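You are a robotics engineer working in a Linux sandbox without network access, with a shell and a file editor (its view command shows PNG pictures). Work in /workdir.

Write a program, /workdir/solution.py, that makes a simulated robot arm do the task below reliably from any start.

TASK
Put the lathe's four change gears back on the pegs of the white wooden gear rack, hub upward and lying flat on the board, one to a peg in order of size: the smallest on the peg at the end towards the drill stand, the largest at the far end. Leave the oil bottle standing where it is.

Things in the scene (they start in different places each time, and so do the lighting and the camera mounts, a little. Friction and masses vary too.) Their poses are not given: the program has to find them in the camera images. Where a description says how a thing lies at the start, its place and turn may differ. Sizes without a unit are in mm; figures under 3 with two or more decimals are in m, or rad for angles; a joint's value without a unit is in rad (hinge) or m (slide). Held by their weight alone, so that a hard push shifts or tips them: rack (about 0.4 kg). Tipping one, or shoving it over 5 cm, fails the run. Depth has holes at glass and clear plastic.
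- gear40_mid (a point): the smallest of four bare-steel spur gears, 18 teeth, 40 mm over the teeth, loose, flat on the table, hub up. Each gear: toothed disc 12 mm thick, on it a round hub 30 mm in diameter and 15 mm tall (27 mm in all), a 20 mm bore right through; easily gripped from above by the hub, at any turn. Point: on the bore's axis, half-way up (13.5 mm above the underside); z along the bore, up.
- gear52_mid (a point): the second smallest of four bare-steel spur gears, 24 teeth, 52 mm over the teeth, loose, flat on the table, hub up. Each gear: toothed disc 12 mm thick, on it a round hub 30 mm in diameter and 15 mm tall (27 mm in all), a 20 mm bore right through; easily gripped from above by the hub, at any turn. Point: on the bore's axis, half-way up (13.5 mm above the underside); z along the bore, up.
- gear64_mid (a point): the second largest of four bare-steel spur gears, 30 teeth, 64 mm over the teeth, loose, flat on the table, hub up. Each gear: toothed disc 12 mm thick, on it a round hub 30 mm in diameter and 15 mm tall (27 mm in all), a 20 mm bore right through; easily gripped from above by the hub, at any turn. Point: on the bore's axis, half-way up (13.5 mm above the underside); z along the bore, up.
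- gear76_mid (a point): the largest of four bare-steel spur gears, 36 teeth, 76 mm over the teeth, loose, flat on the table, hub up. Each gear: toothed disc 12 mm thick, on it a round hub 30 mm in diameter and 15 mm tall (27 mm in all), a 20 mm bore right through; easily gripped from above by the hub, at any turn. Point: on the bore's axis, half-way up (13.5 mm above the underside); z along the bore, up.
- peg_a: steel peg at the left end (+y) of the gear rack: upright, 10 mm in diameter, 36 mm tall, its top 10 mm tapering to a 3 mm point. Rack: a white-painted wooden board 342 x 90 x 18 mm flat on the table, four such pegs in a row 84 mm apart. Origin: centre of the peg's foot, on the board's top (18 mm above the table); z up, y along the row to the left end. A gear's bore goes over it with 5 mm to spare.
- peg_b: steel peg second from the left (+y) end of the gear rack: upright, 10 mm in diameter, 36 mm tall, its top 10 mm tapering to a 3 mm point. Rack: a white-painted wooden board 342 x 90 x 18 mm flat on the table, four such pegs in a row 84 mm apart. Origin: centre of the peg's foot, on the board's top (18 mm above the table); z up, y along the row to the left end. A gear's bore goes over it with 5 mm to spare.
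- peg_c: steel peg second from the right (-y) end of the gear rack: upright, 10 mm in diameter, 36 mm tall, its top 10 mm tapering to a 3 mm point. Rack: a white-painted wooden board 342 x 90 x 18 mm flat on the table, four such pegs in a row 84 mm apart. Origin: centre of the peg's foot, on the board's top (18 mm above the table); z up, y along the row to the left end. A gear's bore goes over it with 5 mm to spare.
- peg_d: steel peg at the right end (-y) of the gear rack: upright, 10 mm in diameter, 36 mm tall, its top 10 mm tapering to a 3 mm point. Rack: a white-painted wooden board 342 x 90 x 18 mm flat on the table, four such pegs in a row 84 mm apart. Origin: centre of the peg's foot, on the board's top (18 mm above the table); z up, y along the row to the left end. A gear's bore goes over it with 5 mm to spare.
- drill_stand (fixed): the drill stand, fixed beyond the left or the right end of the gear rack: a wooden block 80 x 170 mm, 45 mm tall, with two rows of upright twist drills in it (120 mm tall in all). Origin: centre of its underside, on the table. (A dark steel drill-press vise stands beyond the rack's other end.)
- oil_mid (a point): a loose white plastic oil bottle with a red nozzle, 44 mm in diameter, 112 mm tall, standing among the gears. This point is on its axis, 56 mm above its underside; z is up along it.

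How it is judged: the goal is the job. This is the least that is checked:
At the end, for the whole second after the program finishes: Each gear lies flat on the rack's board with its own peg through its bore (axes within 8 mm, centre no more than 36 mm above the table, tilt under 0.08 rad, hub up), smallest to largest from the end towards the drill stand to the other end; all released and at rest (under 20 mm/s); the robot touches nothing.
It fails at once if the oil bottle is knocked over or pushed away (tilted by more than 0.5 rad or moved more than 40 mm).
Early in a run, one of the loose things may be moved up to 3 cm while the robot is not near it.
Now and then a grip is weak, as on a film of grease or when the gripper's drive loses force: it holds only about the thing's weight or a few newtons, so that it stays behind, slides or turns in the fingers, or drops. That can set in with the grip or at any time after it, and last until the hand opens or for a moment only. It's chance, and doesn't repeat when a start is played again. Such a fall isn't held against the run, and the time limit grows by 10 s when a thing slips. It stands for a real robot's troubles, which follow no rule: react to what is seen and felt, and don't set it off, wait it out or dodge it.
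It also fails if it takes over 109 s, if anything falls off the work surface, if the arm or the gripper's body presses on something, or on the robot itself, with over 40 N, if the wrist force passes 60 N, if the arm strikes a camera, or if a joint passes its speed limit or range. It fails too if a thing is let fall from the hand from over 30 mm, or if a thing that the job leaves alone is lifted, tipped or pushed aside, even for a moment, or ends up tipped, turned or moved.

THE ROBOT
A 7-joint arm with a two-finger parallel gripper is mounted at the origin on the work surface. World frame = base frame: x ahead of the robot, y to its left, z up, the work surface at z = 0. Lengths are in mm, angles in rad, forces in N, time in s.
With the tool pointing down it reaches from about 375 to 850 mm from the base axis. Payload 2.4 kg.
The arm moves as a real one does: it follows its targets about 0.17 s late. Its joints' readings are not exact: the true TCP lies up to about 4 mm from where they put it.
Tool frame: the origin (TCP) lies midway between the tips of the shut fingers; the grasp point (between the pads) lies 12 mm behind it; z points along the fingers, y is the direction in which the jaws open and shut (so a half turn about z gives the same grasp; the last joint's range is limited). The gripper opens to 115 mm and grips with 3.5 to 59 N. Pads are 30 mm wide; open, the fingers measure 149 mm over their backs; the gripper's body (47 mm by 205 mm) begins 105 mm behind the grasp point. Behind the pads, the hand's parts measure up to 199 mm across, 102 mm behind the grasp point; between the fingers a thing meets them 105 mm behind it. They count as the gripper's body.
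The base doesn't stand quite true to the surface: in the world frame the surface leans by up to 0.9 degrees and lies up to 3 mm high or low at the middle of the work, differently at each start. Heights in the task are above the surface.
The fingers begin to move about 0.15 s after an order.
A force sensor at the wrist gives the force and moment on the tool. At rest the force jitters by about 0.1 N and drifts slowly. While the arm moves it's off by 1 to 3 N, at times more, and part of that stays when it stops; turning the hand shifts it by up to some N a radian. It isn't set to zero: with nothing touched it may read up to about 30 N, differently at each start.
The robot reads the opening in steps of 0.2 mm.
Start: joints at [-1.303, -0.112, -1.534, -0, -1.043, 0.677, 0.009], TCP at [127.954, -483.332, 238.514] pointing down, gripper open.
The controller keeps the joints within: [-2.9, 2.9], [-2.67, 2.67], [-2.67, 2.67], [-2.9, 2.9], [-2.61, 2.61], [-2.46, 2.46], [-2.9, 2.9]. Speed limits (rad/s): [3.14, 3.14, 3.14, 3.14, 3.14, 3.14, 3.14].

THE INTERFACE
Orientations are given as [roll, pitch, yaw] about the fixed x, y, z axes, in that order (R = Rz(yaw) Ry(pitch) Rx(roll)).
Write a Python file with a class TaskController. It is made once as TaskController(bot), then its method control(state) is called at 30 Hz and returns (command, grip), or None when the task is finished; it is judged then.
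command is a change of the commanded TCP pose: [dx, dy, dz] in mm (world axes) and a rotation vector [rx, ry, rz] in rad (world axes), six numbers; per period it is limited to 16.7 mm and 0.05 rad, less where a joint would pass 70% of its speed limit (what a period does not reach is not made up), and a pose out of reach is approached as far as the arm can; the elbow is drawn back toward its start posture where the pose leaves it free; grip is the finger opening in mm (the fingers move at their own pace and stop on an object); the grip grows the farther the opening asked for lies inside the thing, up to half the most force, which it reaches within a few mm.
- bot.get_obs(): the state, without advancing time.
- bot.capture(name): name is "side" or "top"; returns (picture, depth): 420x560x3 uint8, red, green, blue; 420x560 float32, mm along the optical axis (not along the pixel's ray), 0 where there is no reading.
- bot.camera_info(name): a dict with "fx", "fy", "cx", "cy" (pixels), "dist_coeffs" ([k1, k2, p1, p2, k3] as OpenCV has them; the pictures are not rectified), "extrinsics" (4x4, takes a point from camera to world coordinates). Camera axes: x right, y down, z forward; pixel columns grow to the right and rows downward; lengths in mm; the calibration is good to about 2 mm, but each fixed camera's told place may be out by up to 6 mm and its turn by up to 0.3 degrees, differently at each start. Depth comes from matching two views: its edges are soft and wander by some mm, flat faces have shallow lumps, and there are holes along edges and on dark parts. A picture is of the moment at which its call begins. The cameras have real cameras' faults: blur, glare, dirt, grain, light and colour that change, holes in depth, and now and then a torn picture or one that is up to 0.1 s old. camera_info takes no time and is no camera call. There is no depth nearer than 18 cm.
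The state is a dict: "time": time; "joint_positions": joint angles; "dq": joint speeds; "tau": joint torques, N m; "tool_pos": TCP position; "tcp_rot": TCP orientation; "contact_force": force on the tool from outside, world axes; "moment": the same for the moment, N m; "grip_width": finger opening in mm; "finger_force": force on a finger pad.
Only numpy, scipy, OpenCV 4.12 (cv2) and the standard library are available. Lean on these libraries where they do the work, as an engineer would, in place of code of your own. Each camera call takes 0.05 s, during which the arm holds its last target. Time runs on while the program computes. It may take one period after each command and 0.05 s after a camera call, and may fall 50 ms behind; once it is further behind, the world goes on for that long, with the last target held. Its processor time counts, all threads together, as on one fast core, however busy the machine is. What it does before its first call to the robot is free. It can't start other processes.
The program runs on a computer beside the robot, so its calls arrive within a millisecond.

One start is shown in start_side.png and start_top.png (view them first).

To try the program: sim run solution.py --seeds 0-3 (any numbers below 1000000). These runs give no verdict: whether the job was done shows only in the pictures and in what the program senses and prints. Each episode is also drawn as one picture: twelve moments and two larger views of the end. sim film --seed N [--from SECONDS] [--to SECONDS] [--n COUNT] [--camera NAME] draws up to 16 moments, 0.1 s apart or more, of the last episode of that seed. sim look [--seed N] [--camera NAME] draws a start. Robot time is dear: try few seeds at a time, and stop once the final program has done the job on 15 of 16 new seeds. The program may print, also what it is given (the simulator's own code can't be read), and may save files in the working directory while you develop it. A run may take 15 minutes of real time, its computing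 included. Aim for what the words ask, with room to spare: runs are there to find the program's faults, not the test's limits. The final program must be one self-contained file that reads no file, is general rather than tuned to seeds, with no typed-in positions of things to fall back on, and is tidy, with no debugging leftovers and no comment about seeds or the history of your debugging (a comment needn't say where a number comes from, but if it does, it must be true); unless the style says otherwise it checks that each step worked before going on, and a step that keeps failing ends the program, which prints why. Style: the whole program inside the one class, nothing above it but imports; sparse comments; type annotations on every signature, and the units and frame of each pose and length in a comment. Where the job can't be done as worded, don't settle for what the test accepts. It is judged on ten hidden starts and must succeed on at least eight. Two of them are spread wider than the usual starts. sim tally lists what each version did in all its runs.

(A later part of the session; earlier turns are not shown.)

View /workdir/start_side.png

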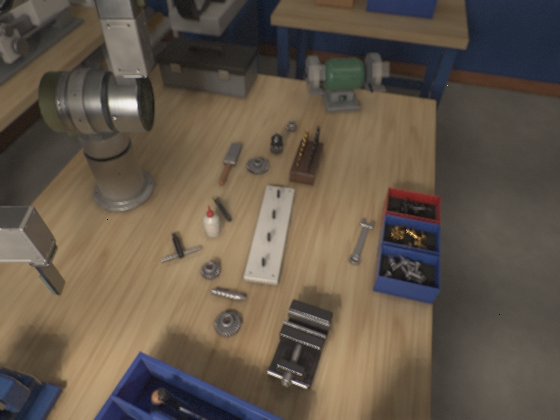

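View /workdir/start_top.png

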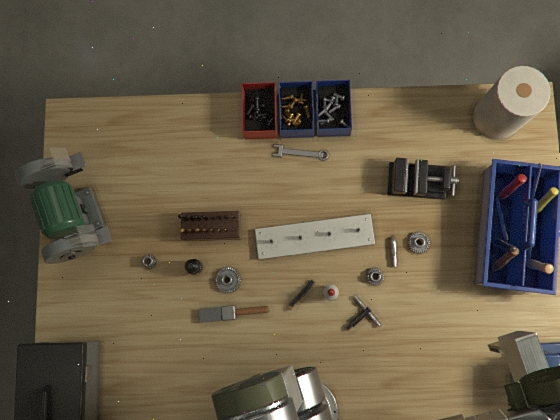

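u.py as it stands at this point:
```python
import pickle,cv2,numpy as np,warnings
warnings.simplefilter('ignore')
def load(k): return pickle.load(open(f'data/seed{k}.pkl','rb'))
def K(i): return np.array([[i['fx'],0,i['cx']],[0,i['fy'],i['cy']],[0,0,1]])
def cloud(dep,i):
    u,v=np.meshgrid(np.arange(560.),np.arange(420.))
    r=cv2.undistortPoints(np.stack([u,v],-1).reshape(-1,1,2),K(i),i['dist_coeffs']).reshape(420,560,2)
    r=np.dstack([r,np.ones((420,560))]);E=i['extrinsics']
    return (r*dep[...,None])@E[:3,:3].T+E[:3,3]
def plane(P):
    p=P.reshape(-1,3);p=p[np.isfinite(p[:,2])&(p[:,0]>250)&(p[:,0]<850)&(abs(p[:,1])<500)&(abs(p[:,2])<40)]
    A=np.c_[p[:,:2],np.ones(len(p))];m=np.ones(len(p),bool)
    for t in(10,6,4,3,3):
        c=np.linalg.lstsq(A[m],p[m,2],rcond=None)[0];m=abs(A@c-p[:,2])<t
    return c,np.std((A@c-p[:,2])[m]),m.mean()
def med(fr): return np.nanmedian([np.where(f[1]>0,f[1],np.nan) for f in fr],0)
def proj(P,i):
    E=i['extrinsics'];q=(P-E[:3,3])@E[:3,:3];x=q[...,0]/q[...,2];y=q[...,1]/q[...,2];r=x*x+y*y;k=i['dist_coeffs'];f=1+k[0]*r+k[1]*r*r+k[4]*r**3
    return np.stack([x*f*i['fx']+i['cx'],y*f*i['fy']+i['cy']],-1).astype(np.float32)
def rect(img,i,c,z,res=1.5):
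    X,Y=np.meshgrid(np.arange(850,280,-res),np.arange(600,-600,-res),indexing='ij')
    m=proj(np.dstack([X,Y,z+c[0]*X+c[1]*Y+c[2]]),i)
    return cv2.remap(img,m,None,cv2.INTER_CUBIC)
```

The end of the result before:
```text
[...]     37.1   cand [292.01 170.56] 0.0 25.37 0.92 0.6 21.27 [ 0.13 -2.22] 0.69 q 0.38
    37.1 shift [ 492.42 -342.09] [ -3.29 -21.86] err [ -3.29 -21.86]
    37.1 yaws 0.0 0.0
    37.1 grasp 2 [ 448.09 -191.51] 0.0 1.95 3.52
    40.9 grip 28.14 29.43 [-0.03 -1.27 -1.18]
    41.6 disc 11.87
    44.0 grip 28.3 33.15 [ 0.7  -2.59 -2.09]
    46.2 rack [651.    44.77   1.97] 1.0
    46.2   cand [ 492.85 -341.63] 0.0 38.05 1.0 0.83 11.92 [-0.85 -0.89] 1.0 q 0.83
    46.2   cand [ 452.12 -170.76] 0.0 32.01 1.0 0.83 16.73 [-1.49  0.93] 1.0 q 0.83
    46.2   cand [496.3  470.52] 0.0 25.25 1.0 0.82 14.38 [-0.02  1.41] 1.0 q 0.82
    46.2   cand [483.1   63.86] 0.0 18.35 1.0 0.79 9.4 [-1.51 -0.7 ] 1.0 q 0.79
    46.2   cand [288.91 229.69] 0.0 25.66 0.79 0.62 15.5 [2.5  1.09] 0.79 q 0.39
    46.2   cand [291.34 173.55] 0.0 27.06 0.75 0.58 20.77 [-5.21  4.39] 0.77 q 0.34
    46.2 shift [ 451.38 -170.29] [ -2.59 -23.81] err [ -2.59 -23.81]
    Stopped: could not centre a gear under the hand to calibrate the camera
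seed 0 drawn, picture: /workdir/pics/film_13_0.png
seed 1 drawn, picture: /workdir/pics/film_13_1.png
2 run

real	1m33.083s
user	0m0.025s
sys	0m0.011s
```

View /workdir/pics/film_13_0.png

```bash
cd /workdir; cat > v3.py <<'E'
from u import *
rows=[]
for k in range(10):
    d=load(k);o=[]
    for n in('top','side'):
        i=d[n+'_i'];P=cloud(med(d[n]),i);c,_,_=plane(P)
        h=P[...,2]-P[...,0]*c[0]-P[...,1]*c[1]-c[2]
        rgb=np.mean([f[0] for f in d[n]],0).astype(np.float32)
        R=rect(rgb,i,c,14,1.);H=rect(np.nan_to_num(h).astype(np.float32),i,c,14,1.);L=np.log(np.clip(R,0,255)+8);ch=L[...,0]*.5+L[...,1]*.5-L[...,2];ch/=np.median(ch)
        m=cv2.morphologyEx(((ch<.7)&(H<45)&(H>2)).astype(np.uint8),cv2.MORPH_CLOSE,np.ones((15,15)))
        m=cv2.morphologyEx(m,cv2.MORPH_OPEN,cv2.getStructuringElement(2,(51,51)))
        _,_,st,ce=cv2.connectedComponentsWithStats(m);j=1+np.argmin(abs(st[1:,4]-32000));o.append([850-ce[j,1],600-ce[j,0],st[j,4]])
    o=np.array(o);print(k,o[0].round(1),(o[1]-o[0]).round(1))
cams,fr,log=pickle.load(open('data/run327389.pkl','rb'))
t=[f[2][0] for f in fr if f[0]=='top']
cv2.imwrite('pics/a.png',cv2.resize(np.vstack([np.mean(t[j:j+5],0)[130:290,150:400] for j in(10,20,25)])[...,::-1].astype(np.uint8),None,fx=3.5,fy=3.5,interpolation=cv2.INTER_CUBIC))
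np.set_printoptions(precision=1,suppress=True,linewidth=200)
cams,fr,log=pickle.load(open('data/run328627.pkl','rb'))
for p,o,s in log[::2]:
    if 3<s['time']<8.6: print(round(s['time'],2),p,s['tool_pos']-p[:3],s['contact_force'],o,round(s['grip_width'],1),round(s['finger_force'],1))
E
python3 v3.py
```

View /workdir/pics/a.png

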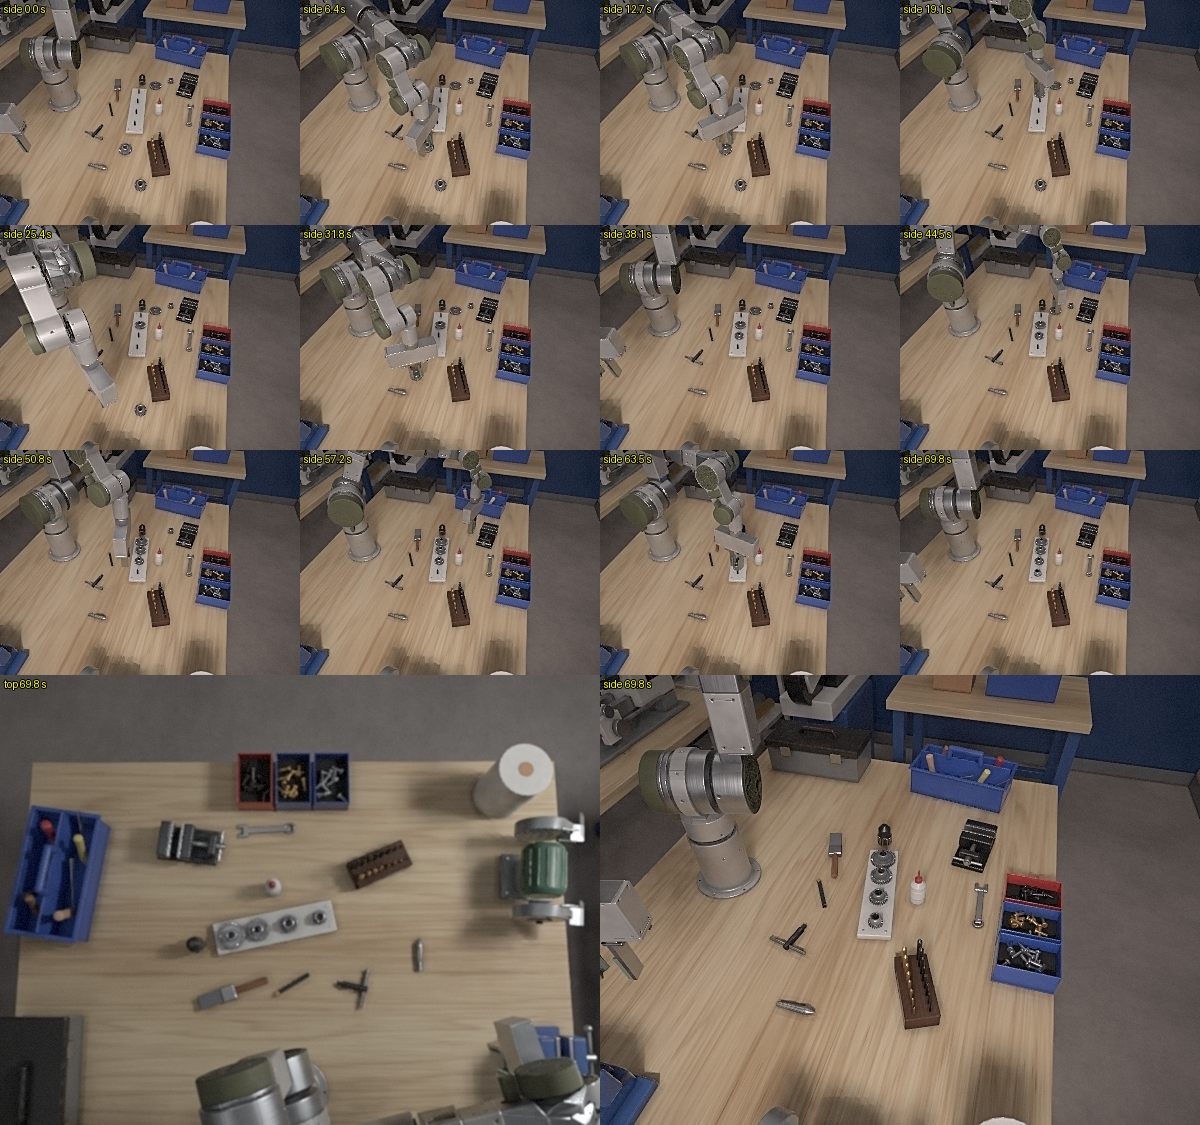

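```text
0 [  445.6    42.5 31095. ] [  -6.8   -4.8 2001. ]
1 [  649.1    45.3 30960. ] [   8.4  -15.4 2478. ]
2 [5.4120e+02 1.6000e+00 3.0363e+04] [-7.000e-01  4.000e+00  2.797e+03]
3 [4.8430e+02 9.0000e-01 3.0628e+04] [1.000e+00 6.800e+00 1.906e+03]
4 [  584.3   -40.  30107. ] [1.000e+00 1.200e+00 1.138e+03]
5 [5.9850e+02 2.0000e-01 3.1443e+04] [ 5.00e-01 -4.20e+00  6.94e+02]
6 [  600.     61.2 30158. ] [   5.2    6.5 2449. ]
7 [6.4250e+02 1.0100e+01 3.0213e+04] [  -3.5    4.3 2273. ]
8 [  667.8    34.4 30092. ] [-1.900e+00 -3.700e+00  2.754e+03]
9 [6.2170e+02 8.6000e+00 3.0709e+04] [ -11.6    2.1 1951. ]
3.01 [ 441.7 -235.    40.2    1.9] [ 0.2 -1.5  3.4] [ 0.8 -6.7 -3.2] 66.0 66.0 0.0
3.08 [ 441.7 -235.    40.2    1.9] [-0.3 -1.   2.6] [ 1.  -6.9 -3.2] 66.0 66.0 0.0
3.14 [ 441.7 -235.    40.2    1.9] [-0.5 -0.7  2. ] [ 1.2 -6.7 -3.2] 66.0 66.0 0.0
3.21 [ 441.7 -235.    40.2    1.9] [-0.6 -0.5  1.5] [ 1.6 -6.8 -3.7] 66.0 66.0 0.0
3.27 [ 441.7 -235.    39.1    1.9] [-0.5 -0.3  2.3] [ 1.6 -6.7 -3.3] 66.0 66.0 0.0
3.34 [ 441.7 -235.    36.7    1.9] [-0.7 -0.2  4.1] [ 1.  -6.6 -3.4] 66.0 66.0 0.0
3.41 [ 441.7 -235.    34.4    1.9] [-0.4 -0.2  5.9] [ 1.4 -6.9 -2.6] 66.0 66.0 0.0
3.48 [ 441.7 -235.    32.1    1.9] [-0.  -0.4  6.8] [ 1.7 -6.9 -2.8] 66.0 66.0 0.0
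3.54 [ 441.7 -235.    29.7    1.9] [-0.3 -0.1  6.8] [ 0.7 -6.8 -3.8] 66.0 66.0 0.0
3.61 [ 441.7 -235.    27.4    1.9] [-0.6  0.1  6.7] [ 1.3 -6.6 -3.8] 66.0 66.0 0.0
3.67 [ 441.7 -235.    25.1    1.9] [-0.6  0.1  6.7] [ 1.  -6.9 -3.5] 66.0 66.0 0.0
3.74 [ 441.7 -235.    22.7    1.9] [-0.5  0.1  6.7] [ 1.7 -6.6 -3.2] 66.0 66.0 0.0
3.81 [ 441.7 -235.    20.4    1.9] [-0.4  0.1  6.8] [ 1.1 -6.7 -3.4] 66.0 66.0 0.0
3.88 [ 441.7 -235.    19.2    1.9] [-0.3  0.1  5.6] [ 1.  -6.3 -3.6] 66.0 66.0 0.0
3.94 [ 441.7 -235.    19.2    1.9] [-0.2  0.   3.3] [ 0.9 -7.  -4. ] 66.0 66.0 0.0
4.01 [ 441.7 -235.    19.2    1.9] [-0.4  0.2  1.3] [ 0.9 -6.4 -4. ] 66.0 66.0 0.0
4.08 [ 441.7 -235.    19.2    1.9] [-0.7  0.3  0.3] [ 1.  -6.6 -3.7] 14.0 66.0 0.0
4.14 [ 441.7 -235.    19.2    1.9] [-0.2  0.1  0.2] [ 1.3 -6.4 -3.1] 14.0 66.0 0.0
4.21 [ 441.7 -235.    19.2    1.9] [ 0.1 -0.1  0.3] [ 1.4 -6.9 -3.2] 14.0 65.5 0.0
4.28 [ 441.7 -235.    19.2    1.9] [0.  0.  0.2] [ 1.2 -6.7 -3.4] 14.0 60.1 0.0
4.34 [ 441.7 -235.    19.2    1.9] [ 0.1 -0.   0.3] [ 1.2 -6.8 -3.3] 14.0 52.6 0.0
4.41 [ 441.7 -235.    19.2    1.9] [ 0.1 -0.1  0.3] [ 1.  -6.8 -2.9] 14.0 44.5 0.0
4.47 [ 441.7 -235.    19.2    1.9] [ 0.  -0.   0.3] [ 0.4 -6.5 -3.1] 14.0 36.3 1.2
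4.54 [ 441.7 -235.    19.2    1.9] [ 0.7 -0.2  0.4] [ 1.4 -6.6 -4.5] 14.0 28.1 26.8
4.61 [ 441.7 -235.    19.2    1.9] [ 0.4 -0.2  0.3] [ 1.3 -6.4 -2.8] 33.0 28.0 29.5
4.67 [ 441.7 -235.    19.2    1.9] [ 0.4 -0.2  0.3] [ 1.3 -6.6 -3.1] 33.0 28.0 29.5
4.74 [ 441.7 -235.    19.2    1.9] [ 0.4 -0.2  0.3] [ 1.4 -7.  -3.2] 33.0 28.0 29.5
4.81 [ 441.7 -235.    19.2    1.9] [ 0.4 -0.3  0.3] [ 1.2 -6.9 -3.2] 33.0 30.4 0.0
4.88 [ 441.7 -235.    17.9    1.9] [ 0.4 -0.2  1.6] [ 1.3 -6.6 -3.1] 33.0 32.4 0.0
4.94 [ 441.7 -235.    16.6    1.9] [ 0.4 -0.3  3. ] [ 1.6 -6.7 -3. ] 33.0 32.9 0.0
5.01 [ 441.7 -235.    15.2    1.9] [ 0.2 -0.1  3.8] [ 1.  -6.7 -2.7] 33.0 32.9 0.0
5.08 [ 441.7 -235.    13.9    1.9] [-0.4  0.2  3.9] [ 0.8 -6.5 -3.2] 33.0 32.9 0.0
5.14 [ 441.7 -235.    12.6    1.9] [-0.5  0.3  3.8] [ 1.5 -7.  -2.8] 33.0 33.1 0.0
5.21 [ 441.7 -235.    11.2    1.9] [-0.4  0.2  3.8] [ 1.4 -6.7 -3. ] 33.0 33.1 0.0
5.28 [ 441.7 -235.     9.9    1.9] [-0.3  0.1  3.9] [ 1.6 -6.8 -3. ] 33.0 33.1 0.0
5.34 [ 441.7 -235.     8.6    1.9] [-0.2  0.1  3.9] [ 1.1 -6.9 -3.1] 33.0 33.1 0.0
5.41 [ 441.7 -235.    13.2    1.9] [-0.1 -0.1 -1. ] [ 0.2 -6.4  7.1] 62.0 33.1 5.3
5.47 [ 441.7 -235.    14.2    1.9] [-0.1 -0.  -2.1] [-0.5 -5.1 11.6] 62.0 33.1 7.5
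5.54 [ 441.7 -235.    14.2    1.9] [-0.1 -0.1 -2.1] [-0.2 -5.3 10.5] 62.0 33.1 6.6
5.61 [ 441.7 -235.    14.2    1.9] [ 1.1  0.3 -2. ] [ 2.9 -2.6  8.3] 62.0 35.6 5.7
5.67 [ 441.7 -235.    14.2    1.9] [ 2.5 -0.2 -1.9] [ 5.5 -5.2  4.9] 62.0 42.5 4.0
5.74 [ 441.7 -235.    14.2    1.9] [ 2.  -0.6 -1.9] [ 4.  -6.1  6.1] 62.0 50.4 4.7
5.81 [ 441.7 -235.    14.2    1.9] [ 2.5 -0.3 -1.8] [ 4.8 -5.9  5.5] 62.0 58.2 4.3
5.88 [ 441.7 -235.    14.2    1.9] [ 2.  -0.5 -1.9] [ 4.  -6.   6.8] 62.0 61.1 5.0
5.94 [ 441.7 -235.    14.2    1.9] [ 2.3 -0.4 -1.8] [ 4.4 -5.8  6.6] 62.0 61.7 4.8
6.01 [ 441.7 -235.    14.2    2. ] [ 2.1 -0.3 -1.8] [ 4.2 -5.3  7.2] 62.0 61.9 5.1
6.08 [ 441.7 -235.    14.2    2.1] [ 1.5  0.1 -1.9] [ 3.5 -4.9  9.6] 62.0 62.0 6.1
6.14 [ 441.7 -235.    14.2    2.2] [ 0.4  0.5 -2. ] [ 1.2 -2.7 11.4] 62.0 62.0 7.2
6.21 [ 441.7 -235.    14.2    2.3] [-0.6  0.8 -2. ] [-1.3 -2.5 13.2] 62.0 62.0 7.9
6.28 [ 441.7 -235.    14.2    2.4] [-1.2  0.9 -2.1] [-2.2 -3.2 13.6] 62.0 62.0 8.1
6.34 [ 441.7 -235.    14.2    2.5] [-1.5  0.8 -2.1] [-3.3 -3.6 12.3] 62.0 62.0 8.1
6.41 [ 441.7 -235.    14.2    2.5] [-1.6  0.6 -2.1] [-2.4 -3.3 13.6] 62.0 62.0 8.0
6.47 [ 441.7 -235.    14.2    2.6] [-1.6  0.3 -2.1] [-2.1 -4.8 11.5] 62.0 62.0 7.7
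6.54 [ 441.7 -235.    14.2    2.7] [-1.6  0.1 -2.1] [-3.  -4.3 11.8] 62.0 62.0 7.4
6.61 [ 441.7 -235.    14.2    2.8] [-1.6 -0.1 -2.2] [-3.1 -5.2 10.4] 62.0 62.0 7.1
6.67 [ 441.7 -235.    14.2    2.9] [-1.5 -0.3 -2.2] [-3.2 -6.4 10.6] 62.0 62.0 6.8
6.74 [ 441.7 -235.    14.2    3. ] [-1.4 -0.5 -2.2] [-2.5 -7.1 10.7] 62.0 62.0 6.5
6.81 [ 441.7 -235.    14.2    3.1] [-1.3 -0.6 -2.2] [-2.5 -5.8  7.8] 62.0 62.0 6.1
6.88 [ 441.7 -235.    14.2    3.2] [-1.2 -0.8 -2.2] [-1.3 -6.7  8.6] 62.0 62.0 5.8
6.94 [ 441.7 -235.    14.2    3.3] [-1.1 -0.9 -2.2] [-2.3 -6.3  8.1] 62.0 62.0 5.5
7.01 [ 441.7 -235.    14.2    3.4] [-0.9 -1.  -2.2] [-2.2 -7.3  6.8] 62.0 62.0 5.1
7.08 [ 441.7 -235.    14.2    3.4] [-0.8 -1.  -2.3] [-1.3 -7.   7.6] 62.0 62.0 4.8
7.14 [ 441.7 -235.    14.2    3.4] [-0.7 -1.  -2.3] [-1.1 -6.5  6.1] 62.0 62.0 4.5
7.21 [ 441.7 -235.    14.2    3.4] [-0.6 -1.1 -2.3] [-1.3 -7.6  4.9] 62.0 62.0 4.3
7.28 [ 441.7 -235.    14.2    3.4] [-0.6 -1.1 -2.3] [-0.6 -8.2  4.8] 14.0 62.0 4.2
7.34 [ 441.7 -235.    14.2    3.4] [-0.5 -1.1 -2.3] [-1.1 -7.4  5.2] 14.0 62.0 4.1
7.41 [ 441.7 -235.    14.2    3.4] [-0.5 -1.1 -2.3] [-0.8 -7.9  5.3] 14.0 62.0 4.1
7.47 [ 441.7 -235.    14.2    3.4] [ 0.2 -1.5 -2.3] [ 1.5 -8.8  3. ] 14.0 59.3 2.8
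7.54 [ 441.7 -235.    14.2    3.4] [ 0.4 -1.2 -2.3] [ 1.7 -7.9  2. ] 14.0 52.5 2.6
7.61 [ 441.7 -235.    14.2    3.4] [ 0.5 -1.4 -2.3] [ 2.2 -8.1  1.7] 14.0 44.5 2.5
7.67 [ 441.7 -235.    14.2    3.4] [ 0.3 -1.  -2.3] [ 1.9 -7.3  3.7] 14.0 36.4 3.4
7.74 [ 441.7 -235.    14.2    3.4] [ 0.7 -1.2 -2.1] [ 3.6 -7.8  3.7] 14.0 28.5 26.8
7.81 [ 441.7 -235.    14.2    3.4] [ 0.6 -1.  -2.1] [ 2.6 -7.8  3.5] 46.0 28.3 30.0
7.88 [ 441.7 -235.    14.2    3.4] [ 0.6 -1.1 -2.1] [ 3.  -7.1  4.3] 46.0 28.3 30.4
7.94 [ 441.7 -235.    14.2    3.4] [ 0.6 -1.1 -2.2] [ 3.  -7.3  4.6] 46.0 28.3 30.3
8.01 [ 441.7 -235.    14.2    3.4] [ 0.8 -1.6 -2.1] [ 2.8 -9.2  2.8] 46.0 31.0 3.1
8.07 [ 441.7 -235.    14.2    3.4] [ 0.6 -1.4 -2.1] [ 2.4 -8.8  3.7] 46.0 37.8 3.3
8.14 [ 441.7 -235.    14.2    3.4] [ 0.6 -1.2 -2.1] [ 2.4 -8.1  5.3] 46.0 43.9 4.2
8.21 [ 441.7 -235.    19.4    3.4] [ 0.6 -1.4 -7.3] [ 2.4 -8.4  4.2] 46.0 45.5 3.8
8.28 [ 441.7 -235.    31.6    3.4] [  0.6  -1.3 -19.5] [ 2.2 -8.2  4.1] 46.0 45.8 3.8
8.34 [ 441.7 -235.    50.8    3.4] [ -0.3  -0.4 -38.5] [ 3.  -6.9 -4.1] 46.0 46.0 0.0
8.41 [ 441.7 -235.    76.9    3.4] [ -5.8   2.7 -60.3] [ 1.  -5.  -5.7] 46.0 46.0 0.0
8.47 [ 441.2 -235.8  107.2    3.4] [ -5.8   3.5 -76.5] [ 1.  -5.2 -7.4] 46.0 46.0 0.0
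8.54 [ 438.3 -240.8  131.9    3.4] [  0.7   6.9 -78.4] [ 1.2 -4.5 -5.8] 46.0 46.0 0.0
```

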